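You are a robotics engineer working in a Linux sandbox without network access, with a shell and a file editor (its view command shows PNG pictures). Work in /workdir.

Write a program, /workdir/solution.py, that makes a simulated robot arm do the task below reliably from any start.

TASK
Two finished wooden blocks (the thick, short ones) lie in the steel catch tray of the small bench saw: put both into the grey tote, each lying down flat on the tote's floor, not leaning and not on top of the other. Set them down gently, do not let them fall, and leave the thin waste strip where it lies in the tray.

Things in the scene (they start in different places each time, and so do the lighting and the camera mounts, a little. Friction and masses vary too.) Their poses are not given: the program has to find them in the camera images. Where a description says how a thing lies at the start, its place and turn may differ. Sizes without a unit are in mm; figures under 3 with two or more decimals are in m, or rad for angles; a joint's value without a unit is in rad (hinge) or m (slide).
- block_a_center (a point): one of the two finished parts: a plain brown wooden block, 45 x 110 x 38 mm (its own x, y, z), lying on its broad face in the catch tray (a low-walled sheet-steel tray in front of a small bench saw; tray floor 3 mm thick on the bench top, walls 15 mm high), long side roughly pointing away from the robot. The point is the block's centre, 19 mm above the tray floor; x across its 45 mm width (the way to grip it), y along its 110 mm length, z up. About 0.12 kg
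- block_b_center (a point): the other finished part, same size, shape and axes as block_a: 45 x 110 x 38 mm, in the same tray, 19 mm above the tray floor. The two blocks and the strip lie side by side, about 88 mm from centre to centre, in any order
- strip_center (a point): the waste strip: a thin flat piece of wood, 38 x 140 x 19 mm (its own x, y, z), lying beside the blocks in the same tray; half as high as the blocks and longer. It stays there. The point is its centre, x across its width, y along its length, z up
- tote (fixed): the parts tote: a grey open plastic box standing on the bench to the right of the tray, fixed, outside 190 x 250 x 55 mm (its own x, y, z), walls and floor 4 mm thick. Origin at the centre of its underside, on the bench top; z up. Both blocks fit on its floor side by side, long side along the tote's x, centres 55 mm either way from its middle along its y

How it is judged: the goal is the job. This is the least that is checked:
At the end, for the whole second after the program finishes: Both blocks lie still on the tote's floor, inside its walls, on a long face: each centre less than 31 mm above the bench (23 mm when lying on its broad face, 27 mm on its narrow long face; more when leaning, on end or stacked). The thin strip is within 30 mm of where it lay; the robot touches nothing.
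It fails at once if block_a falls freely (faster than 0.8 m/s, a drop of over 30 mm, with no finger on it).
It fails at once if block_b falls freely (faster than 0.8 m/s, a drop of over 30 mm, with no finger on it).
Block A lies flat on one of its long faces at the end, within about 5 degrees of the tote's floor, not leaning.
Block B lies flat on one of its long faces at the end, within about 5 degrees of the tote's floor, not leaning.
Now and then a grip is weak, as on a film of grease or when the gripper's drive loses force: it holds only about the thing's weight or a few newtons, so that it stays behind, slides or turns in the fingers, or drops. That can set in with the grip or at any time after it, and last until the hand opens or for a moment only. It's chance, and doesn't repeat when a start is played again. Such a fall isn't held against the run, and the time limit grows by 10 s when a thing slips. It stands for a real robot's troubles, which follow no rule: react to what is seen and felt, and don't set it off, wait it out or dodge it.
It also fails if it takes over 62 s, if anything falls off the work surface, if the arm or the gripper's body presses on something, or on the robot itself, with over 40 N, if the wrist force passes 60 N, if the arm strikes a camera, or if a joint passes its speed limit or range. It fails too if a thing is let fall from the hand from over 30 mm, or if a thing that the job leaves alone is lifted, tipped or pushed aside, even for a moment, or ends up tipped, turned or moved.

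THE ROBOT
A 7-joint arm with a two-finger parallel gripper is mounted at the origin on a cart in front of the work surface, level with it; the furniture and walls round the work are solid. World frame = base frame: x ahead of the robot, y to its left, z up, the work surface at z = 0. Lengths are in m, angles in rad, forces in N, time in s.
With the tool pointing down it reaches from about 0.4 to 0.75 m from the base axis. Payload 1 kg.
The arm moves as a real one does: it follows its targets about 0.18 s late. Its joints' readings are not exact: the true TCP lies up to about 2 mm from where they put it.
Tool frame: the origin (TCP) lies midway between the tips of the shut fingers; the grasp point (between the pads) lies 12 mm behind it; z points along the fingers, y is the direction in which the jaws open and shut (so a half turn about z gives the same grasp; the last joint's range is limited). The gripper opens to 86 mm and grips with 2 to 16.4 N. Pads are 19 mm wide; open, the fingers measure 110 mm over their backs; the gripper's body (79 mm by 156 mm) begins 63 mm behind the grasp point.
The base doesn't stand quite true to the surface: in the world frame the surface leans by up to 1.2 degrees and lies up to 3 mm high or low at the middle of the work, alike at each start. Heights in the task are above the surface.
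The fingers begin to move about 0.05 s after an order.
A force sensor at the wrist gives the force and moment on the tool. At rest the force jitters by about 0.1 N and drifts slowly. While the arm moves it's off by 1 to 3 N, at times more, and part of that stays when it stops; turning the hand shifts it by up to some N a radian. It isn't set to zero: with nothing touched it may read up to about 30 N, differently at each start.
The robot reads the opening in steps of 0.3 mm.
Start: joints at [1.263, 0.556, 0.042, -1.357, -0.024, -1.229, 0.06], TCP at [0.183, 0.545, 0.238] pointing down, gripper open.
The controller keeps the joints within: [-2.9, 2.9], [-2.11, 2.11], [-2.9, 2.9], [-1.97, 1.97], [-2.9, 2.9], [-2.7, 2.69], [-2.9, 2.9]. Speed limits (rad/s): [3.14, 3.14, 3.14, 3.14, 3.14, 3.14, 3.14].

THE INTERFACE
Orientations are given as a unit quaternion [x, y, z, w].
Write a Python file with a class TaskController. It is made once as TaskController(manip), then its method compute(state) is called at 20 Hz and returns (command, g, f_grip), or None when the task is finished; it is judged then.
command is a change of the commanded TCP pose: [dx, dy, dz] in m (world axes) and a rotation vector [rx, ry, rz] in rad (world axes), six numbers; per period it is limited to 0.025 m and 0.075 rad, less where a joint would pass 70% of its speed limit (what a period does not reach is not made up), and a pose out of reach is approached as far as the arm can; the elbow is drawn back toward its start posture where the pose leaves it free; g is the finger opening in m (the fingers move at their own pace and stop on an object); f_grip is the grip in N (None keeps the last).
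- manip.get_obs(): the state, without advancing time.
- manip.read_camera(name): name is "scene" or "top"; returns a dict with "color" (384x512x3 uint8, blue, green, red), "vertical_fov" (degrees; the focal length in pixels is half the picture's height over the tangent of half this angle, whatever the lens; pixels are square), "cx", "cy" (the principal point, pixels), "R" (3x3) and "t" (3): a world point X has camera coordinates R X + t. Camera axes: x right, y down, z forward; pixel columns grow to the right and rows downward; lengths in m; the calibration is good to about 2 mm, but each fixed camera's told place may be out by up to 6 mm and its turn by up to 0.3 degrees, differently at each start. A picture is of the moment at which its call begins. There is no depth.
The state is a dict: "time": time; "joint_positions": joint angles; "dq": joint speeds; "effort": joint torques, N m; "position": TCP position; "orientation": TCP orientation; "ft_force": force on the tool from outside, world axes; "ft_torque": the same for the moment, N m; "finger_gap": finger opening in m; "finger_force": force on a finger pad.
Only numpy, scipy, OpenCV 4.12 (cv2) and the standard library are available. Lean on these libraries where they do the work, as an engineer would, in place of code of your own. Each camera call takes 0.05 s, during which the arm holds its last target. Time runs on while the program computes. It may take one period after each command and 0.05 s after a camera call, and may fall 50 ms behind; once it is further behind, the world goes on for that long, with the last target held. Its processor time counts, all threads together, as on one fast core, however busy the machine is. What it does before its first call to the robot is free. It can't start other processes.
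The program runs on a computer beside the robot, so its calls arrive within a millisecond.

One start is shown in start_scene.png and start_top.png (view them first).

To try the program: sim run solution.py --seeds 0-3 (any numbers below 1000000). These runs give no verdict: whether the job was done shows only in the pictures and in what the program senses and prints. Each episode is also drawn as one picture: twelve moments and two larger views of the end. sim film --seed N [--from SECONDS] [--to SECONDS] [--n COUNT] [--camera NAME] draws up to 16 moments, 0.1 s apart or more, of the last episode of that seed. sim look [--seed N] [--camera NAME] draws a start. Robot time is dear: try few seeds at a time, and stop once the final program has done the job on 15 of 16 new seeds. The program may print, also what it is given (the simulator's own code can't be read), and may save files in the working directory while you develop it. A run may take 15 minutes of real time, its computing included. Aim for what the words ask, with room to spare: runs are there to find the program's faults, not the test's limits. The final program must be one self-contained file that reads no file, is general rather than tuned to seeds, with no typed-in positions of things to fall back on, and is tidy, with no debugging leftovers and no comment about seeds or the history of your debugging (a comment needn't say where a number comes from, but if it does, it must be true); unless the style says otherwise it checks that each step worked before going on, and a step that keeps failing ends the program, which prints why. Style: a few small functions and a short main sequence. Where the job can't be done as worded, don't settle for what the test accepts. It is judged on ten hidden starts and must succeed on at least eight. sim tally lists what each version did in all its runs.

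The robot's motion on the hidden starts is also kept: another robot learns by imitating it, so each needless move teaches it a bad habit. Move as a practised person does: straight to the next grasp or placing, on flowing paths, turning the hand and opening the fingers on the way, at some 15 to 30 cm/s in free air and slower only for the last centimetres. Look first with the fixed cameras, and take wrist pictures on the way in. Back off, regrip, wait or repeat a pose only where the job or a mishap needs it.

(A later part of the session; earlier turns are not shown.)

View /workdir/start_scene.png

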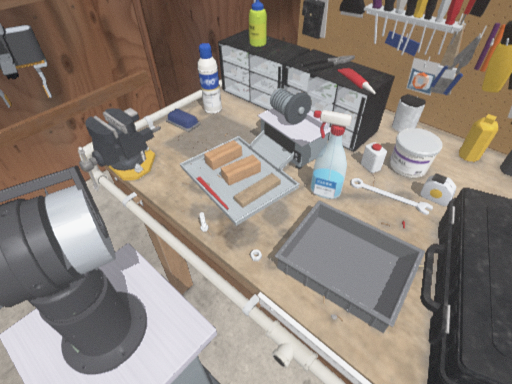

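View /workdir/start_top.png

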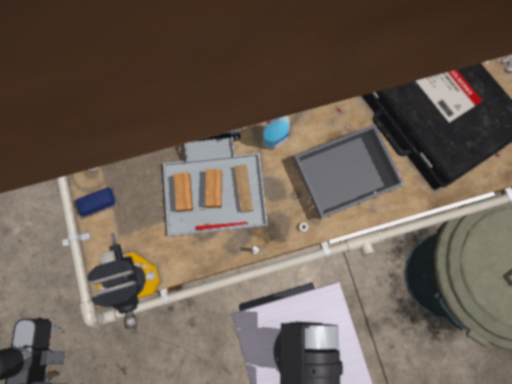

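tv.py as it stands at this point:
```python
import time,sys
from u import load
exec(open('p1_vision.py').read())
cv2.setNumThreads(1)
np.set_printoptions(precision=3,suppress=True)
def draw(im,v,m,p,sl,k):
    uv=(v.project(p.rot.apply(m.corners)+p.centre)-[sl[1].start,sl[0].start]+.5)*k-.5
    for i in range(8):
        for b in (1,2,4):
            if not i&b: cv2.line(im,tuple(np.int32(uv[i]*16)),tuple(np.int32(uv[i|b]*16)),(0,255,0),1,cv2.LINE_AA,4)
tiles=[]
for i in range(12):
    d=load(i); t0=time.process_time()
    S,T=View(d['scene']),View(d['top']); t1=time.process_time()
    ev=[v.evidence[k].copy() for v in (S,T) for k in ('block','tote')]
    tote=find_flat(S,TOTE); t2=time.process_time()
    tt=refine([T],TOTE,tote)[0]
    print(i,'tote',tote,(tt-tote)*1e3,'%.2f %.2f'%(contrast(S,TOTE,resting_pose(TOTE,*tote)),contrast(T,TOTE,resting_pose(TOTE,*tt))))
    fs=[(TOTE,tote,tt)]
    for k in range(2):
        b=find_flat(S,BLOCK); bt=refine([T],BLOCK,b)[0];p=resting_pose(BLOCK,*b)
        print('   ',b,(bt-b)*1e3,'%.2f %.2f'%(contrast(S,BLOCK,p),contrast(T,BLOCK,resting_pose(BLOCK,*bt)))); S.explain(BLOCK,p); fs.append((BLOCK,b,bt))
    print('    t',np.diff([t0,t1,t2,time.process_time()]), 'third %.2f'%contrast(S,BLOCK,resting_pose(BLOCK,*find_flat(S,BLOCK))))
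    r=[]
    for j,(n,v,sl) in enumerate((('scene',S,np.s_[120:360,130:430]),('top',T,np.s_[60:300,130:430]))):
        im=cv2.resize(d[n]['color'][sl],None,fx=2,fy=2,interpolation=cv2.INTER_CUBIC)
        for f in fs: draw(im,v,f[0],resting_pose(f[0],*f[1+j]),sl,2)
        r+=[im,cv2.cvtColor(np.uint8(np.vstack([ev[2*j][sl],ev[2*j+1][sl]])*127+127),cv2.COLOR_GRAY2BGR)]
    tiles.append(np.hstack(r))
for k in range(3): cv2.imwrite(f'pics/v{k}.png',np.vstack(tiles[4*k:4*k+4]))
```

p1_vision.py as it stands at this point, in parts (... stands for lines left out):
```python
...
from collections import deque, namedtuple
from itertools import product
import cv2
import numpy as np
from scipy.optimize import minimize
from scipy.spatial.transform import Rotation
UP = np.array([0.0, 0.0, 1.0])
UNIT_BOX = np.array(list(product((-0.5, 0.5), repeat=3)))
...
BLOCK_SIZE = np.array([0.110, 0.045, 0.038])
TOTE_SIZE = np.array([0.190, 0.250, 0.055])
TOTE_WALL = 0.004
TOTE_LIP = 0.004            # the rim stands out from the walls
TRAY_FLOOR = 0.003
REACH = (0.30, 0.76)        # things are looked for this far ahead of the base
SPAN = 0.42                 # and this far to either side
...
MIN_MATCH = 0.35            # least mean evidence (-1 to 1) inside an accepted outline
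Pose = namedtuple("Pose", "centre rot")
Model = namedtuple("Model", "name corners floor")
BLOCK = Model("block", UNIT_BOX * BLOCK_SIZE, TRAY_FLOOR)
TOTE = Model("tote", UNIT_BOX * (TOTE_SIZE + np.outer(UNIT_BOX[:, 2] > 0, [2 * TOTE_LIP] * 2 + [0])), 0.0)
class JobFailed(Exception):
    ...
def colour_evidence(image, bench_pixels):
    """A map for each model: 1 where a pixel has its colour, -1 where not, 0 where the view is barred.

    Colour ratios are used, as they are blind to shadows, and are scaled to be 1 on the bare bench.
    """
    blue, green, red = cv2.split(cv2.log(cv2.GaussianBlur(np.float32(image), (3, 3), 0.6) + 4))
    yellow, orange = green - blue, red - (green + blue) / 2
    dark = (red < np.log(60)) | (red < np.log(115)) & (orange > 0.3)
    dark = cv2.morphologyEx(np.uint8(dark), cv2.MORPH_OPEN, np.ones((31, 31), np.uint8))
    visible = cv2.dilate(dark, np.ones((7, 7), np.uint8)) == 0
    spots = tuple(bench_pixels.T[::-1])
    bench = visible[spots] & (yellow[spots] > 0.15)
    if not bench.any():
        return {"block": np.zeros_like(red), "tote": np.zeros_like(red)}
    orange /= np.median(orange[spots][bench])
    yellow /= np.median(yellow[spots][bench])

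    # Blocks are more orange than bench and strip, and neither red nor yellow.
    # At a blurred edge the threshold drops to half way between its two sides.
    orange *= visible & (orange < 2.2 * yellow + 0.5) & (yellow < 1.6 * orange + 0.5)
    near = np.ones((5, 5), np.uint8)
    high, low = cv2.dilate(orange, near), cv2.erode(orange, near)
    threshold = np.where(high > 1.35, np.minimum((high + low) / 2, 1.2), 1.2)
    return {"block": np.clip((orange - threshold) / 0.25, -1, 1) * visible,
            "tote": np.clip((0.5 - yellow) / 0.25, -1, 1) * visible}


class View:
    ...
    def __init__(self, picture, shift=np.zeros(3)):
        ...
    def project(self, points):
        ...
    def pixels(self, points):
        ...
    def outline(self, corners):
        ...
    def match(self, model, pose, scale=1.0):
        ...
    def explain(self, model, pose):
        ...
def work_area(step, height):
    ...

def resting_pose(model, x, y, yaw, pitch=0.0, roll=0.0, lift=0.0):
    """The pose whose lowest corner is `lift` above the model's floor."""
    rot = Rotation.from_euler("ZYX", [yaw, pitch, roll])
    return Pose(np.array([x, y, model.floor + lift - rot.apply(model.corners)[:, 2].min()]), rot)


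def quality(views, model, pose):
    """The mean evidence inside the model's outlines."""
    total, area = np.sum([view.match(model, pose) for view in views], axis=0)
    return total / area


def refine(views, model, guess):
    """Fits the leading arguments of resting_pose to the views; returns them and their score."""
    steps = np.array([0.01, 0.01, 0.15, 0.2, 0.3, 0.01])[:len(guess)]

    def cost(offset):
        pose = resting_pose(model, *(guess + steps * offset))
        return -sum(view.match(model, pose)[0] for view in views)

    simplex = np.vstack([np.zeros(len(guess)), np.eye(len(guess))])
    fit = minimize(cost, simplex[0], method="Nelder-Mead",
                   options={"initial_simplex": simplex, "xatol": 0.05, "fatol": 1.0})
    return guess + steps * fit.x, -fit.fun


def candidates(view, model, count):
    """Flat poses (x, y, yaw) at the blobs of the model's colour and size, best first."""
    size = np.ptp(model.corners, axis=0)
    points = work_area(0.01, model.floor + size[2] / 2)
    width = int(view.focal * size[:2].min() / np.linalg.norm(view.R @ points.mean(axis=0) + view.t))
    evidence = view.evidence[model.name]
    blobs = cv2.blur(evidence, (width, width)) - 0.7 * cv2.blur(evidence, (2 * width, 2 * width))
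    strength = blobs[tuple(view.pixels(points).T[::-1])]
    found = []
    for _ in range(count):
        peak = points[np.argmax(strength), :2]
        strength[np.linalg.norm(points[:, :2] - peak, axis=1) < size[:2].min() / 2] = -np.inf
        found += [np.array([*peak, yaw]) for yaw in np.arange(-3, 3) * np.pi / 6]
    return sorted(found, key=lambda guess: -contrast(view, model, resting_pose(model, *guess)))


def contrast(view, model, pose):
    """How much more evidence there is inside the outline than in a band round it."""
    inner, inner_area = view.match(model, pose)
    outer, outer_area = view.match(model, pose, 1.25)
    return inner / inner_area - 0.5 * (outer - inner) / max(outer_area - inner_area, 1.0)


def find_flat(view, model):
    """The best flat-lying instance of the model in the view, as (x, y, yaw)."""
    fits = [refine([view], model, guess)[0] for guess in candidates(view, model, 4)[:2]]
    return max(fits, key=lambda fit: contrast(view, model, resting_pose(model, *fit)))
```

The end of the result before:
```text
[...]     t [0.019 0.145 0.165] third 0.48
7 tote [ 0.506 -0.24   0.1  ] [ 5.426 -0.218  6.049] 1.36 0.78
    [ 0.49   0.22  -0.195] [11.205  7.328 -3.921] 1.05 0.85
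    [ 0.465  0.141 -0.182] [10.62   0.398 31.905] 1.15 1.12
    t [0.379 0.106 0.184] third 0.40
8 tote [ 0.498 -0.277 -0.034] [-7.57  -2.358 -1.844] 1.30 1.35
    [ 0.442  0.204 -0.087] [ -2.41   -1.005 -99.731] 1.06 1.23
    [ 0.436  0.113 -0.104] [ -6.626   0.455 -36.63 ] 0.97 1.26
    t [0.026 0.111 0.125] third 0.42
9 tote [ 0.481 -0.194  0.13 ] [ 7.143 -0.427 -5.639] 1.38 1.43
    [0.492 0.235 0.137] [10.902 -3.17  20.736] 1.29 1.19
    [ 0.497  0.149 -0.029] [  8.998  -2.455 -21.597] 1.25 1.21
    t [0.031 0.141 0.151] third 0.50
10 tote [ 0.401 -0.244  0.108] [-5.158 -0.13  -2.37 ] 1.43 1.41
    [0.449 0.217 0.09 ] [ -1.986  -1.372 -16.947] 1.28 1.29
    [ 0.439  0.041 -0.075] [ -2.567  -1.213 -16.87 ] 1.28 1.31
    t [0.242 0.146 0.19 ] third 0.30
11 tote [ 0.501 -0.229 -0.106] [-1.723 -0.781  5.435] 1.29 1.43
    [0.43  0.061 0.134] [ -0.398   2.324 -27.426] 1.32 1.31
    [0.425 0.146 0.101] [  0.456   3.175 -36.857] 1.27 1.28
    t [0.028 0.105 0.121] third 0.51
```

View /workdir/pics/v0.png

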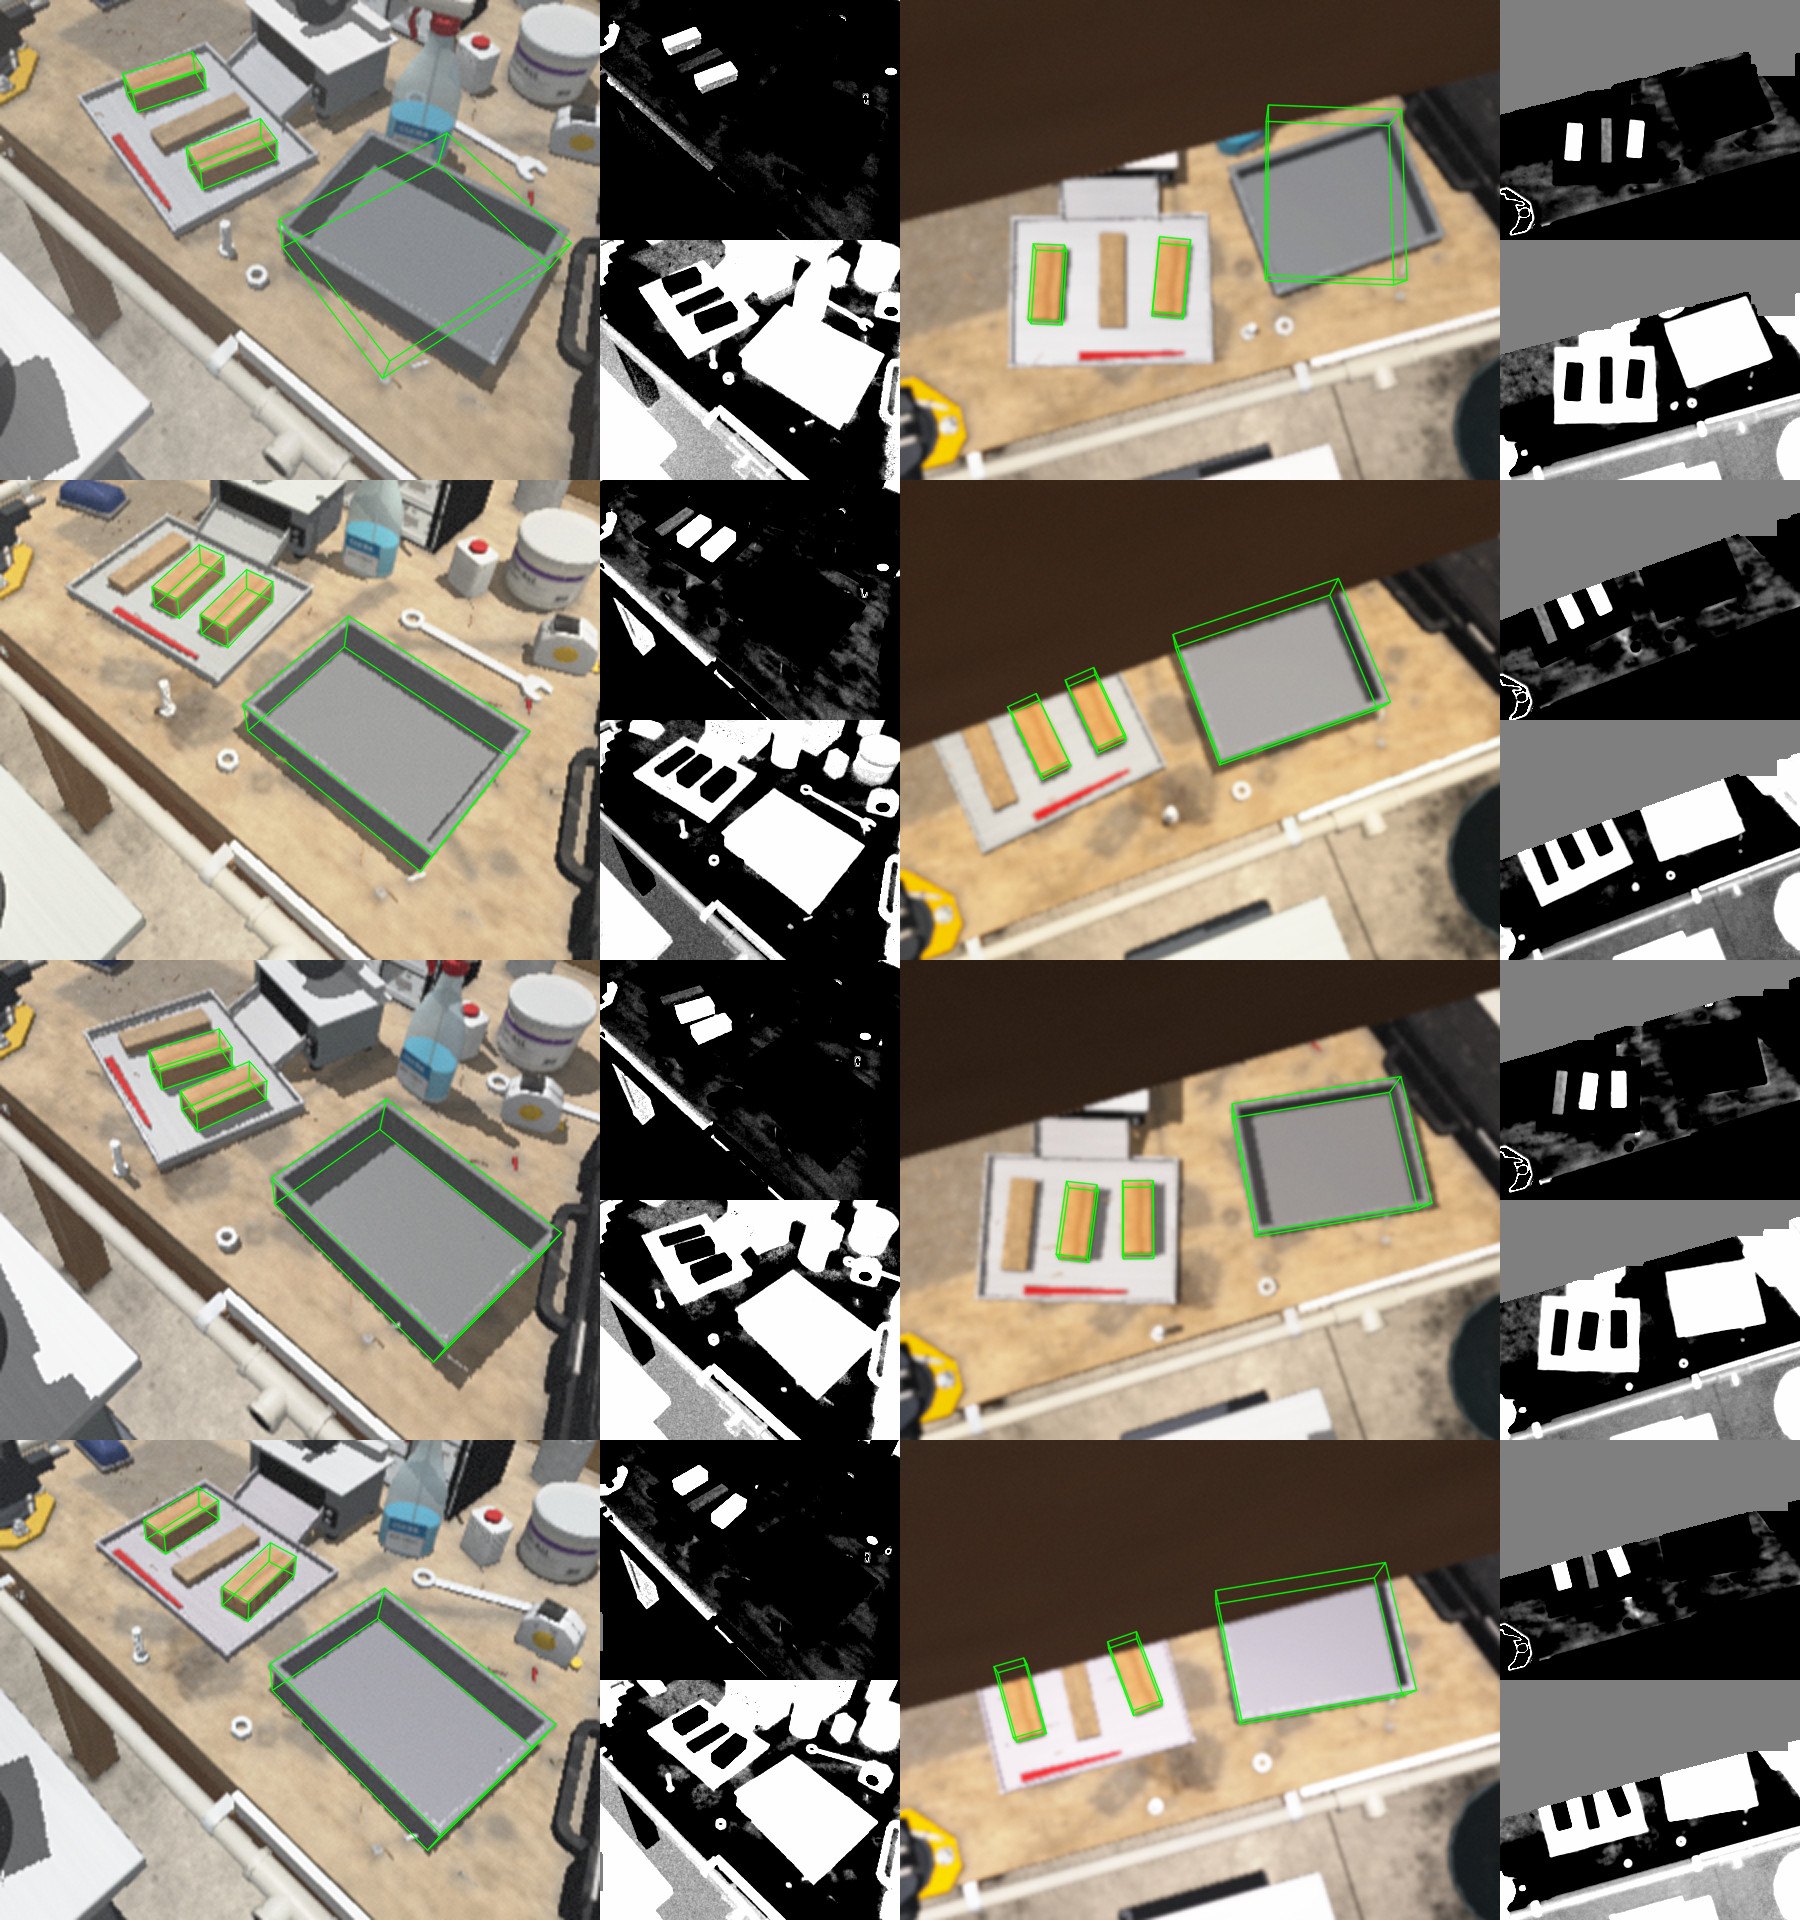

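```bash
cd /workdir; python3 - <<'E'
s=open('p1_vision.py').read()
a=s.index("def candidates(")
s=s[:a]+'''def contrast(view, model, pose):
    """How much more evidence there is inside the outline than in a band round it (1.5 at best)."""
    inner, inner_area = view.match(model, pose)
    outer, outer_area = view.match(model, pose, 1.25)
    return inner / inner_area - 0.5 * (outer - inner) / max(outer_area - inner_area, 1.0)


def blob_centres(view, model, count):
    """Where (x, y) the strongest blobs of the model's colour and size are."""
    size = np.ptp(model.corners, axis=0)
    points = work_area(0.01, model.floor + size[2] / 2)
    width = int(view.focal * size[:2].min() / np.linalg.norm(view.R @ points.mean(axis=0) + view.t))
    evidence = view.evidence[model.name]
    blobs = cv2.blur(evidence, (width, width)) - 0.7 * cv2.blur(evidence, (2 * width, 2 * width))
    strength = blobs[tuple(view.pixels(points).T[::-1])]
    for _ in range(count):
        peak = points[np.argmax(strength), :2]
        strength[np.linalg.norm(points[:, :2] - peak, axis=1) < size[:2].min() / 2] = -np.inf
        yield peak


def find_flat(view, model):
    """The best flat-lying instance of the model in the view, as (x, y, yaw)."""
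    def score(fit):
        return contrast(view, model, resting_pose(model, *fit))

    turns = np.outer(np.arange(8) * np.pi / 8, UP)
    guesses = [np.append(centre, 0.0) + turn for centre in blob_centres(view, model, 4) for turn in turns]
    first = refine([view], model, max(guesses, key=score))[0]
    second = refine([view], model, max(first + turns[2:-1], key=score))[0]
    return max(first, second, key=score)
'''
a=s.index("def quality("); b=s.index("def refine(")
s=s[:a]+s[b:]
s=s.replace('''np.clip((0.5 - yellow) / 0.25, -1, 1) * visible}''','''np.clip(np.minimum(0.5 - yellow, orange + 0.9) / 0.25, -1, 1) * visible}''')
s=s.replace('''    # Blocks are more orange''','''    grey = np.minimum(0.5 - yellow, orange + 0.9)

    # Blocks are more orange''').replace("np.clip(np.minimum(0.5 - yellow, orange + 0.9) / 0.25","np.clip(grey / 0.25").replace("[bench])\n\n    grey","[bench])\n    grey")
open('p1_vision.py','w').write(s)
E
OMP_NUM_THREADS=1 python3 tv.py | grep -v "^     *t" 
cat > p2_probe.py <<'E'

import pickle
DT=.05
def hand(yaw): return Rotation.from_euler("ZYX",[yaw,0,np.pi])
def wrap(y): return (y+np.pi/2)%np.pi-np.pi/2
class TaskController:
    def __init__(s,m):
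        cv2.setNumThreads(1); s.m=m; s.g=s.job(); s.log=[]; s.pics=[]; s.open=.076; s.tag=''
    def compute(s,st):
        s.st=st
        c=next(s.g,None)
        s.log.append((s.tag,st,s.p.copy(),s.r.as_quat()))
        if c is None: pickle.dump((s.log,s.pics),open('/workdir/data/probe.pkl','wb')); return None
        return c,s.open,15.
    def snap(s): s.pics.append({n:s.m.read_camera(n) for n in('scene','top')})
    def move(s,legs,guard=None):
        p0,r0=s.p.copy(),s.r; L=[];t=0;pp,pr=p0,r0
        for p,r,v,ov in legs:
            d=p-pp; w=(r*pr.inv()).as_rotvec(); T=max(np.pi/2*np.linalg.norm(d)/v,np.pi/2*np.linalg.norm(w)/1.2,np.sqrt(np.linalg.norm(d)*4.93/1.2))
            L.append((t-ov,T,d,w)); t+=T-ov; pp,pr=p,r
        f0=s.st['ft_force'][2]
        for k in np.arange(DT,t+DT,DT):
            p,r=p0.copy(),r0
            for a,T,d,w in L:
                u=(1-np.cos(np.pi*np.clip((k-a)/T,0,1)))/2; p+=u*d; r=Rotation.from_rotvec(u*w)*r
            c=np.r_[p-s.p,(r*s.r.inv()).as_rotvec()]; s.p,s.r=p,r
            yield c
            if guard and s.st['position'][2]<.05 and s.st['ft_force'][2]-f0>guard: return
    def wait(s,T):
        for _ in range(int(T/DT)): yield np.zeros(6)
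    def job(s):
        s.p=s.st['position'].copy(); s.r=Rotation.from_quat(s.st['orientation'])
        S,T=[View(s.m.read_camera(n)) for n in('scene','top')]
        tote=find_flat(S,TOTE); bs=[]
        for k in range(2):
            b=find_flat(S,BLOCK); S.explain(BLOCK,resting_pose(BLOCK,*b)); bs.append((b+refine([T],BLOCK,b)[0])/2)
        bs.sort(key=lambda b:b[1]); print(bs,tote,s.m.get_obs()['time'])
        ty=wrap(tote[2])
        for b,side in zip(bs,(-1,1)):
            r=hand(wrap(b[2])); at=lambda z:np.r_[b[:2],z]
            s.tag='go';s.open=.076
            yield from s.move([(s.p*[1,1,0]+[0,0,max(.12,s.p[2])],s.r,.25,0),(at(.12 if side>0 else .2),r,.3,.4 if side>0 else 0),(at(.05),r,.25,.45),(at(.014),r,.08,.3)])
            s.tag='w';yield from s.wait(.3)
            s.tag='close';s.open=0.02
            yield from s.wait(.9)
            r2=hand(ty); q=tote[:2]+side*.052*np.array([-np.sin(ty),np.cos(ty)]); at2=lambda z:np.r_[q,z]
            s.tag='carry'
            yield from s.move([(at(.12),r,.25,0),(at2(.12),r2,.3,.35),(at2(.04),r2,.2,.4),(at2(0.),r2,.035,.4)],5)
            s.tag='touch';yield from s.wait(.4)
            s.tag='open';s.open=.066
            yield from s.wait(.5)
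            s.tag='up'
            yield from s.move([(at2(.12),r2,.25,0)])
            yield from s.wait(.2); s.snap()
E
cat p1_vision.py p2_probe.py > probe.py; sim run probe.py --seeds 0
```

```text
0 tote [ 0.476 -0.266  3.214] [ 3.245  1.226 -2.876] 1.32 1.36
    [0.474 0.171 2.784] [ 2.167 -0.853 45.677] 1.05 1.27
    [ 0.435 -0.002  2.813] [  3.491  -2.261 -34.877] 1.05 1.30
1 tote [ 0.473 -0.217 -0.025] [-7.318  8.929  3.224] 1.45 1.12
    [0.504 0.138 0.163] [ -3.345  11.373 -65.194] 1.29 1.07
    [0.511 0.05  0.137] [ -2.044  10.879 -58.197] 1.30 0.99
2 tote [ 0.461 -0.27  -0.132] [ 8.469 -5.97   4.886] 1.33 1.33
    [0.476 0.11  2.732] [ 8.937 -0.549 -1.958] 1.24 1.28
    [0.456 0.026 2.858] [ 6.206 -2.568 -1.484] 1.29 1.33
3 tote [ 0.471 -0.242 -0.095] [-0.788 -7.     0.308] 1.39 1.02
    [0.497 0.19  0.05 ] [  6.895  -1.43  -27.767] 1.30 0.86
    [0.494 0.02  0.146] [  4.591  -3.846 -62.014] 1.29 0.89
4 tote [ 0.462 -0.228 -0.089] [ -6.63    1.589 -12.837] 1.43 1.11
    [0.484 0.082 0.096] [  1.661  -0.699 -71.212] 1.16 1.01
    [0.468 0.167 3.293] [  3.589  -1.177 -76.008] 1.11 1.11
5 tote [ 0.427 -0.255  3.014] [ -5.752   0.525 -10.078] 1.44 1.43
    [0.479 0.242 0.175] [  0.47    0.885 -16.915] 1.26 1.23
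    [0.497 0.066 0.038] [ -0.239   0.711 -44.165] 1.26 1.26
6 tote [ 0.409 -0.269 -0.046] [-3.234 -3.529 -2.881] 1.39 1.38
    [0.468 0.246 3.423] [ -1.79   -4.904 -47.514] 1.29 1.23
    [0.487 0.073 3.423] [ -2.89   -6.319 -94.069] 1.17 1.24
7 tote [ 0.506 -0.24   3.241] [ 5.675 -0.406  0.714] 1.36 0.78
    [0.489 0.218 2.751] [ 12.038   8.895 190.146] 0.99 0.85
    [0.466 0.141 3.007] [ 9.879  0.032 -2.254] 1.12 1.12
8 tote [ 0.498 -0.277 -0.034] [-7.57  -2.358 -1.844] 1.30 1.35
    [ 0.443  0.201 -0.119] [ -3.863   1.396 -54.867] 1.05 1.23
    [0.434 0.115 3.053] [ -3.349  -2.11  -47.712] 0.95 1.26
9 tote [ 0.481 -0.194  0.13 ] [ 7.143 -0.427 -5.639] 1.38 1.43
    [0.492 0.235 0.137] [10.902 -3.17  20.736] 1.29 1.19
    [ 0.497  0.149 -0.03 ] [  9.564  -2.192 -19.181] 1.25 1.21
10 tote [ 0.401 -0.244  0.105] [-5.154 -0.912 -9.289] 1.43 1.42
    [0.45  0.217 0.114] [ -2.977  -1.773 -68.789] 1.27 1.29
    [0.439 0.041 3.091] [ -1.217  -0.745 -32.663] 1.29 1.31
11 tote [ 0.501 -0.229 -0.106] [-1.723 -0.781  5.435] 1.29 1.43
    [0.43  0.061 3.26 ] [ -0.453   1.919 -11.586] 1.33 1.31
    [0.427 0.145 3.235] [ -0.997   3.81  -43.871] 1.27 1.28
seed 0: ran (20.55 s, 0.05 s of it while the program computed)
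  peaks (forces smoothed over 0.04 s; joint_speed as a share of its limit): {'wrist_N': 35.61, 'joint_speed': 0.31}
  printed:
    /workdir/probe.py:190: RuntimeWarning: divide by zero encountered in scalar divide
      u=(1-np.cos(np.pi*np.clip((k-a)/T,0,1)))/2; p+=u*d; r=Rotation.from_rotvec(u*w)*r
    [array([ 0.43699435, -0.00339368,  2.79558665]), array([0.47543816, 0.17038701, 2.80681683])] [ 0.47560182 -0.2658968   3.21384934] 0.1
seed 0 drawn, picture: /workdir/pics/film_13_0.png
1 run
```

View /workdir/pics/film_13_0.png

```bash
cd /workdir; python3 - <<'E'
import pickle,numpy as np,cv2
from scipy.spatial.transform import Rotation as R
np.set_printoptions(precision=1,suppress=True,linewidth=200)
log,pics=pickle.load(open('data/probe.pkl','rb'))
f0=log[0][1]['ft_force'];t0=log[0][1]['ft_torque']
for i,(tag,st,p,q) in enumerate(log[:235]):
    if i%4==0 or (st['position'][2]<.035 and tag!='go'): print('%.2f'%st['time'],tag,p*1e3,(st['position']-p)*1e3,'%.3f'%(R.from_quat(q)*R.from_quat(st['orientation']).inv()).magnitude(),st['ft_force']-f0,(st['ft_torque']-t0)*100,'%.1f %.1f'%(st['finger_gap']*1e3,st['finger_force']))
cv2.imwrite('pics/p.png',np.vstack([np.hstack([cv2.resize(p[n]['color'],None,fx=1.8,fy=1.8) for n in p]) for p in pics]))
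E
```

View /workdir/pics/p.png

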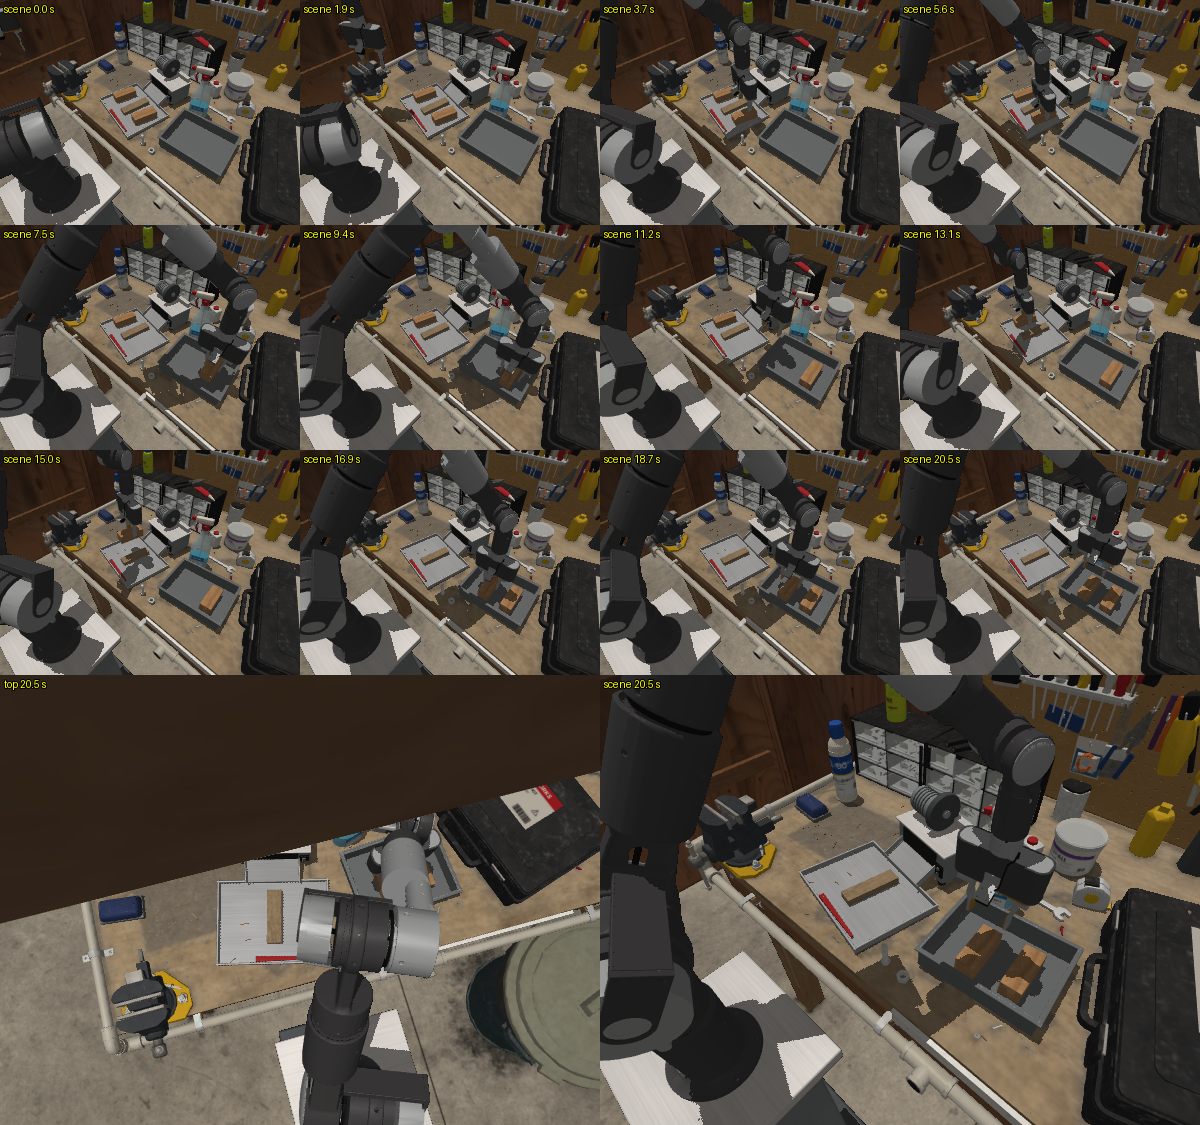

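```text
0.00 go [181.5 541.5 235.4] [-0.2  0.3  0. ] 0.001 [0. 0. 0.] [0. 0. 0.] 85.5 0.0
0.35 go [185.2 533.4 234.9] [-4.1  8.4  0.9] 0.025 [-0.2  0.4  0. ] [-1.2  1.5 -0. ] 76.7 0.0
0.55 go [193.9 514.9 233.7] [-9.2 22.7  4.1] 0.060 [-0.5  0.5 -0.7] [ 1.8  2.4 -0. ] 76.1 0.0
0.75 go [207.1 486.8 231.9] [-12.3  32.6   5. ] 0.087 [-1.1 -0.2  0.7] [1.  2.4 1.2] 76.1 0.0
0.95 go [224.3 450.  229.5] [-16.   42.    5.9] 0.114 [-0.5 -0.6 -0.5] [0.3 1.8 0.6] 76.1 0.0
1.15 go [244.9 406.2 226.6] [-19.6  50.2   6.9] 0.138 [ 0.7  0.2 -0.1] [-1.6  1.9  0.9] 76.1 0.0
1.35 go [268.  356.9 223.4] [-22.3  56.5   7.6] 0.156 [-0.1  0.8 -1.4] [-2.5  1.6  0.4] 76.1 0.0
1.55 go [292.8 304.1 220. ] [-23.9  60.7   8.3] 0.168 [0.4 0.6 0.2] [-3.2  2.2  0.2] 76.1 0.0
1.75 go [318.1 250.  216.5] [-24.7  62.6   8.6] 0.174 [ 0.8  0.5 -0.5] [-5.   3.2  2.7] 76.1 0.0
1.95 go [343.2 196.7 213. ] [-24.4  62.2   8.7] 0.172 [ 2.4 -0.6 -0.6] [-6.   3.6  1.5] 76.1 0.0
2.15 go [366.8 146.2 209.7] [-23.1  59.7   9.7] 0.161 [ 0.4 -0.1 -0.7] [-7.1  5.1  3.8] 76.1 0.0
2.35 go [388.3 100.5 206.8] [-21.7  54.3  10.5] 0.146 [ 1.4 -1.1 -0.4] [-9.9  4.8  2.6] 76.1 0.0
2.55 go [406.5  61.5 204.2] [-21.1  46.5   8.5] 0.124 [ 1.1 -1.5 -0.1] [-10.4   5.5   2.8] 76.1 0.0
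2.75 go [421.   30.7 202.2] [-16.   38.    7.9] 0.099 [ 1.9 -0.8 -1. ] [-10.7   5.1   4. ] 76.1 0.0
2.95 go [431.    9.3 192.6] [-11.5  27.8  15.3] 0.069 [ 1.7 -1.7  0.5] [-10.5   7.3   4. ] 76.1 0.0
3.15 go [436.3  -1.8 156.5] [-6.6 14.5 42.7] 0.034 [ 1.2 -1.9 -0.3] [-11.7  11.3   4.1] 76.1 0.0
3.35 go [437.   -3.4 107.6] [ 3.   4.2 59.9] 0.022 [ 0.8 -3.1  0.6] [-10.3   9.8   4.6] 76.1 0.0
3.55 go [437.   -3.4  64.5] [ 5.1  1.5 56.1] 0.021 [ 1.7 -2.7 -0.9] [-8.1 10.5  5. ] 76.1 0.0
3.75 go [437.   -3.4  36.3] [ 5.5  1.1 40.8] 0.020 [ 1.2 -1.9 -0.7] [-9.6 10.5  4. ] 76.1 0.0
3.95 go [437.   -3.4  21.1] [ 5.4  0.9 26.1] 0.019 [ 1.2 -1.7 -0.4] [-10.1   9.    4.7] 76.1 0.0
4.15 go [437.   -3.4  14. ] [ 3.7  2.4 13.9] 0.013 [ 1.2 -2.  -0.3] [-8.9  8.6  5. ] 76.1 0.0
4.25 w [437.   -3.4  14. ] [3.  2.7 7.7] 0.011 [ 1.4 -2.3  0.1] [-9.  7.  5.] 76.1 0.0
4.30 w [437.   -3.4  14. ] [2.7 2.7 5.8] 0.010 [ 1.3 -2.  -0.2] [-9.4  9.   4.2] 76.1 0.0
4.35 w [437.   -3.4  14. ] [2.6 2.8 4.7] 0.010 [ 1.1 -2.2 -0.5] [-9.4  8.7  5.8] 76.1 0.0
4.40 w [437.   -3.4  14. ] [2.6 2.9 4.2] 0.010 [ 0.7 -1.8 -0.1] [-10.3   9.5   4.9] 76.1 0.0
4.45 w [437.   -3.4  14. ] [2.6 3.  3.8] 0.010 [ 1.2 -1.8 -0.4] [-10.1   9.5   4.8] 76.1 0.0
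4.50 close [437.   -3.4  14. ] [2.6 3.  3.7] 0.010 [ 1.3 -1.9 -0.1] [-9.9  8.1  4.7] 76.1 0.0
4.55 close [437.   -3.4  14. ] [2.6 3.1 3.5] 0.010 [ 1.3 -1.7  0. ] [-9.5  9.   4.8] 76.1 0.0
4.60 close [437.   -3.4  14. ] [2.5 3.2 3.4] 0.010 [ 1.3 -1.8 -0.1] [-10.1   8.3   5.1] 72.1 0.0
4.65 close [437.   -3.4  14. ] [2.4 3.1 3.3] 0.010 [ 1.3 -1.8 -0.1] [-11.5   9.5   4.5] 64.8 0.0
4.70 close [437.   -3.4  14. ] [2.4 3.2 3.3] 0.010 [ 1.  -1.8 -0. ] [-9.6  9.5  3.9] 56.2 0.0
4.75 close [437.   -3.4  14. ] [2.3 3.  3.2] 0.010 [ 1.1 -2.7  0.3] [-15.4   7.6   5.9] 47.4 0.1
4.80 close [437.   -3.4  14. ] [2.4 3.  3.2] 0.010 [ 1.2 -1.8 -0. ] [-10.6  10.    4.6] 44.9 15.0
4.85 close [437.   -3.4  14. ] [2.4 3.  3.2] 0.010 [ 1.1 -2.4  0.2] [-19.2   9.4   4.8] 44.9 15.0
4.90 close [437.   -3.4  14. ] [2.3 3.  3.2] 0.010 [ 1.1 -1.7  0.6] [-12.   11.3   4.8] 44.9 15.0
4.95 close [437.   -3.4  14. ] [2.4 3.  3.2] 0.010 [ 1.2 -1.9  0.6] [-14.9  10.9   4.3] 44.9 15.0
5.00 close [437.   -3.4  14. ] [2.3 3.  3.2] 0.010 [ 0.9 -1.8  1. ] [-14.3  11.8   4.1] 44.9 15.0
5.05 close [437.   -3.4  14. ] [2.4 3.  3.2] 0.010 [ 0.8 -1.9  1.1] [-13.5  11.8   4.5] 44.9 15.0
5.10 close [437.   -3.4  14. ] [2.4 3.  3.2] 0.010 [ 1. -2.  1.] [-14.5  11.6   4. ] 44.9 15.0
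5.15 close [437.   -3.4  14. ] [2.3 3.  3.2] 0.010 [ 0.8 -1.8  1.2] [-11.6  11.3   4.2] 44.9 15.0
5.20 close [437.   -3.4  14. ] [2.3 3.  3.2] 0.010 [ 0.8 -1.9  1.1] [-14.3  11.7   4.4] 44.9 15.0
5.25 close [437.   -3.4  14. ] [2.3 3.  3.2] 0.010 [ 0.7 -2.2  1.5] [-12.3  11.8   5.2] 44.9 15.0
5.30 close [437.   -3.4  14. ] [2.4 3.1 3.2] 0.010 [ 1.  -1.7  1.4] [-12.9  11.9   3.8] 44.9 15.0
5.35 close [437.   -3.4  14. ] [2.4 3.  3.2] 0.010 [ 1.1 -1.5  2.1] [-12.5  11.9   4.7] 44.9 15.0
5.40 carry [437.   -3.4  15.5] [2.4 3.  1.8] 0.010 [ 0.8 -1.6  1.6] [-13.   12.5   4. ] 44.9 15.0
5.45 carry [437.   -3.4  19.8] [ 2.3  3.  -2.6] 0.010 [ 0.9 -1.7  2. ] [-12.8  13.    4.4] 44.9 15.0
5.50 carry [437.   -3.4  26.7] [ 2.3  3.  -9.5] 0.010 [ 0.7 -1.8  1.6] [-11.5  13.4   4.5] 44.9 15.0
5.55 carry [437.   -3.4  35.9] [  2.4   3.  -18.7] 0.010 [ 1.1 -2.   2. ] [-14.2  10.3   5.3] 44.9 15.0
5.60 carry [437.   -3.4  46.8] [  1.7   3.3 -29.5] 0.007 [ 2.  -2.6 -0.3] [-19.4  -7.7   5.5] 44.9 15.0
5.65 carry [437.   -3.4  58.8] [ -1.8   4.6 -40.3] 0.006 [ 0.8 -1.4 -2.3] [-6.9  6.9  4.4] 44.9 15.0
5.70 carry [437.   -3.7  71.2] [ -5.5   5.3 -47.5] 0.013 [-0.2 -1.9 -2.3] [-9.2 18.9  4.7] 44.9 15.0
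5.75 carry [437.3  -5.4  83.5] [ -5.5   6.6 -51.1] 0.012 [ 0.9 -2.4 -1.4] [-8.1 10.7  5.4] 44.9 15.0
5.95 carry [440.  -25.5 117.5] [ -5.4  25.  -41. ] 0.026 [ 2.3 -1.3 -0.5] [-5.2  7.1  5.1] 44.9 15.0
6.15 carry [445.3 -64.8 120. ] [-6.8 48.8 -9.3] 0.049 [ 1.  -0.6  0.1] [-1.8  6.2  5.4] 44.9 15.0
6.35 carry [ 452.4 -117.6  120. ] [-10.3  60.4  -1.3] 0.078 [ 0.6 -2.2 -0.5] [-11.4   6.8   4.3] 44.9 15.0
6.55 carry [ 460.3 -176.5  120. ] [-9.7 69.2  2.7] 0.089 [-0.1 -2.7 -1.3] [-8.9  6.   3.9] 44.9 15.0
6.75 carry [ 467.9 -233.1  120. ] [-9.6 68.5  2.5] 0.088 [ 1.4 -1.9 -0.9] [-9.7  5.8  3.1] 44.9 15.0
6.95 carry [ 474.2 -279.5  119.7] [-8.4 58.4  2.4] 0.076 [ 0.8 -1.6 -0.5] [-12.    5.    3.4] 44.9 15.0
7.15 carry [ 478.2 -309.    97.6] [-6.1 40.4 23.2] 0.054 [ 1.7 -1.   0.4] [-12.5   5.4   3.1] 44.9 15.0
7.35 carry [ 479.4 -317.8   58.1] [-4.  18.1 43. ] 0.025 [ 2.  -1.6  0.1] [-13.1   5.    3.6] 44.9 15.0
7.55 carry [ 479.4 -317.8   35.4] [ 0.9  5.6 29.6] 0.010 [ 1.8 -1.1 -1.6] [-9.2  5.5  2.4] 44.9 15.0
7.75 carry [ 479.4 -317.8   30.1] [ 1.7  4.5 11.1] 0.007 [ 0.6 -0.9 -1.8] [-8.6  6.3  3.6] 44.9 15.0
7.95 carry [ 479.4 -317.8   23.6] [ 2.8  3.1 11.1] 0.010 [ 1.1 -1.  -1. ] [-8.5  6.1  2.8] 44.9 15.0
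8.00 carry [ 479.4 -317.8   21.8] [ 2.7  3.2 11. ] 0.010 [ 0.9 -1.2 -1. ] [-8.5  5.1  3.4] 44.9 15.0
8.05 carry [ 479.4 -317.8   20.1] [ 2.6  3.1 11. ] 0.010 [ 1.3 -0.7 -1.4] [-8.1  5.6  2.8] 44.9 15.0
8.10 carry [ 479.4 -317.8   18.4] [ 2.5  3.2 11. ] 0.010 [ 1.5 -0.8 -0.8] [-7.6  4.4  3.5] 44.9 15.0
8.15 carry [ 479.4 -317.8   16.6] [ 2.5  3.1 10.9] 0.010 [ 0.8 -1.3 -1. ] [-8.5  5.   2.2] 44.9 15.0
8.20 carry [ 479.4 -317.8   14.9] [ 2.4  3.1 10.8] 0.010 [ 1.  -1.2 -1. ] [-9.   5.6  3.9] 44.9 15.0
8.25 carry [ 479.4 -317.8   13.2] [ 2.3  3.1 10.7] 0.009 [ 1.2 -1.7 -0.8] [-8.7  5.4  3. ] 44.9 15.0
8.30 carry [ 479.4 -317.8   11.6] [ 2.4  3.  11.2] 0.009 [-0.  -0.2  1.6] [ 5.1 30.3  1.9] 44.9 15.0
8.35 touch [ 479.4 -317.8   11.6] [ 2.7  2.7 11.1] 0.010 [-0.8  1.5 12.3] [32.9 40.5  1.7] 44.9 15.0
8.40 touch [ 479.4 -317.8   11.6] [ 2.7  2.6 11.1] 0.009 [-2.   3.1 18.5] [62.4 62.8  1. ] 44.9 15.0
8.45 touch [ 479.4 -317.8   11.6] [ 2.7  2.6 11.1] 0.009 [-3.   4.8 24. ] [88.  80.6  1.9] 44.9 15.1
8.50 touch [ 479.4 -317.8   11.6] [ 2.7  2.7 11.1] 0.009 [-3.5  5.5 26.5] [102.2  94.    0.8] 44.9 15.1
8.55 touch [ 479.4 -317.8   11.6] [ 2.7  2.7 11.1] 0.008 [-4.3  5.9 28.3] [112.   99.9   0.1] 44.9 15.1
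8.60 touch [ 479.4 -317.8   11.6] [ 2.7  2.6 11.1] 0.008 [-4.4  6.1 30.3] [124.6 106.3   1.1] 44.9 15.1
8.65 touch [ 479.4 -317.8   11.6] [ 2.7  2.6 11.1] 0.008 [-4.5  6.2 31.5] [131.  108.4   1.3] 44.9 15.1
8.70 touch [ 479.4 -317.8   11.6] [ 2.7  2.7 11. ] 0.008 [-4.6  6.6 33.1] [140.  112.    2.2] 44.9 15.1
8.75 open [ 479.4 -317.8   11.6] [ 2.7  2.7 11. ] 0.007 [-5.   6.9 34.1] [145.5 113.7   2.4] 44.9 15.1
8.80 open [ 479.4 -317.8   11.6] [ 2.7  2.7 10.9] 0.007 [-4.7  6.9 32.8] [140.3 111.6   2. ] 44.9 15.1
8.85 open [ 479.4 -317.8   11.6] [5.7 1.1 5.7] 0.018 [ 1.5 -1.7 -0.2] [-11.6   1.3   2.7] 48.8 0.0
8.90 open [ 479.4 -317.8   11.6] [1.4 4.3 1.5] 0.007 [-1.  -0.1 -2.1] [ 5.7 22.5  2.3] 56.2 0.0
8.95 open [ 479.4 -317.8   11.6] [1.1 3.7 2.4] 0.007 [-1.2 -1.2 -0.2] [-3.9 14.2  2.3] 62.5 0.0
9.00 open [ 479.4 -317.8   11.6] [3.4 1.9 3.3] 0.013 [ 3.  -2.6  1.1] [-18.6  -8.9   4.2] 64.8 0.0
9.05 open [ 479.4 -317.8   11.6] [1.  3.5 1.9] 0.006 [-0.5 -1.2 -0.2] [-4.4 13.6  3.1] 65.6 0.0
9.10 open [ 479.4 -317.8   11.6] [1.2 3.6 1.2] 0.007 [ 0.9 -1.1 -0.9] [-7.9  5.8  2.6] 65.9 0.0
9.15 open [ 479.4 -317.8   11.6] [2.1 2.9 2.2] 0.009 [ 1.7 -1.4  0.4] [-10.5   3.1   2.8] 65.9 0.0
9.20 open [ 479.4 -317.8   11.6] [2.2 2.7 2.3] 0.009 [ 1.4 -1.6  0.4] [-10.2   4.    3.2] 65.9 0.0
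9.25 up [ 479.4 -317.8   13.1] [ 1.7  3.3 -0.2] 0.007 [ 1.1 -1.1 -0.3] [-8.1  5.5  3.4] 65.9 0.0
9.30 up [ 479.4 -317.8   17.3] [ 1.4  3.5 -4.5] 0.006 [ 0.9 -1.1 -0.1] [-6.8  6.4  3.8] 65.9 0.0
9.35 up [ 479.4 -317.8   24.1] [  1.9   3.1 -10.9] 0.007 [ 1.7 -1.3  0.3] [-8.9  3.6  2.4] 65.9 0.0
9.40 up [ 479.4 -317.8   33.1] [  1.9   3.2 -20.1] 0.007 [ 1.4 -1.4 -0.3] [-9.9  2.9  2.7] 65.9 0.0
9.45 up [ 479.4 -317.8   43.8] [  0.8   4.  -29.8] 0.005 [ 1.  -0.9 -0.9] [-6.5  7.1  2.8] 65.9 0.0
9.50 up [ 479.4 -317.8   55.7] [  0.5   4.2 -37.7] 0.004 [ 0.8 -1.1 -1. ] [-8.7  3.9  3.5] 65.9 0.0
9.55 up [ 479.4 -317.8   68.2] [  0.2   4.3 -43.5] 0.004 [ 1.7 -1.4 -1. ] [-10.8   2.1   3.1] 65.9 0.0
9.60 up [ 479.4 -317.8   80.5] [ -1.2   5.  -47.8] 0.004 [ 2.3 -1.9  0.6] [-9.2  5.   3.3] 65.9 0.0
9.75 up [ 479.4 -317.8  110.4] [ -1.2   4.9 -45.3] 0.003 [ 1.  -1.8 -0.1] [-10.    5.1   3.5] 65.9 0.0
9.95 up [ 479.4 -317.8  120. ] [ -0.1   4.1 -13. ] 0.006 [ 0.9 -0.8  0.2] [-8.8  4.4  3.6] 65.9 0.0
10.15 go [ 479.1 -281.4  120. ] [  1.  -32.4   0.6] 0.030 [ 1.4 -0.8 -0.1] [-7.5  4.2  2.4] 65.9 0.0
10.45 go [ 478.8 -243.9  120. ] [  2.7 -56.2   3.9] 0.037 [-0.1 -1.4 -0.2] [-14.9  13.4   3. ] 75.3 0.0
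10.65 go [ 478.4 -196.2  120. ] [  5.1 -61.8   4.2] 0.045 [ 1.5 -2.8  0.8] [-13.9   8.6   3. ] 76.1 0.0
10.85 go [ 477.9 -141.2  120. ] [  6.2 -69.    4.4] 0.053 [ 0.6 -2.5 -0.9] [-9.9  6.8  3.6] 76.1 0.0
11.05 go [477.5 -82.1 120. ] [  6.8 -73.5   4.7] 0.058 [ 2.7 -1.3  0.1] [-9.5  6.4  3.6] 76.1 0.0
11.25 go [477.  -22.5 120. ] [  7.1 -74.    4.9] 0.059 [ 1.3 -1.1  0.4] [-10.5   8.    2.1] 76.1 0.0
11.45 go [476.5  34.1 120. ] [  7.2 -70.7   5. ] 0.058 [ 1.2 -2.4 -1.4] [-9.8  7.6  3.6] 76.1 0.0
11.65 go [476.1  84.1 120. ] [  6.7 -63.5   5.4] 0.053 [ 1.9 -1.8  1.2] [-8.8  5.8  2.5] 76.1 0.0
11.85 go [475.8 124.7 120. ] [  4.9 -53.5   7.2] 0.046 [ 0.8 -2.4  0.9] [-9.5  7.1  3.7] 76.1 0.0
```

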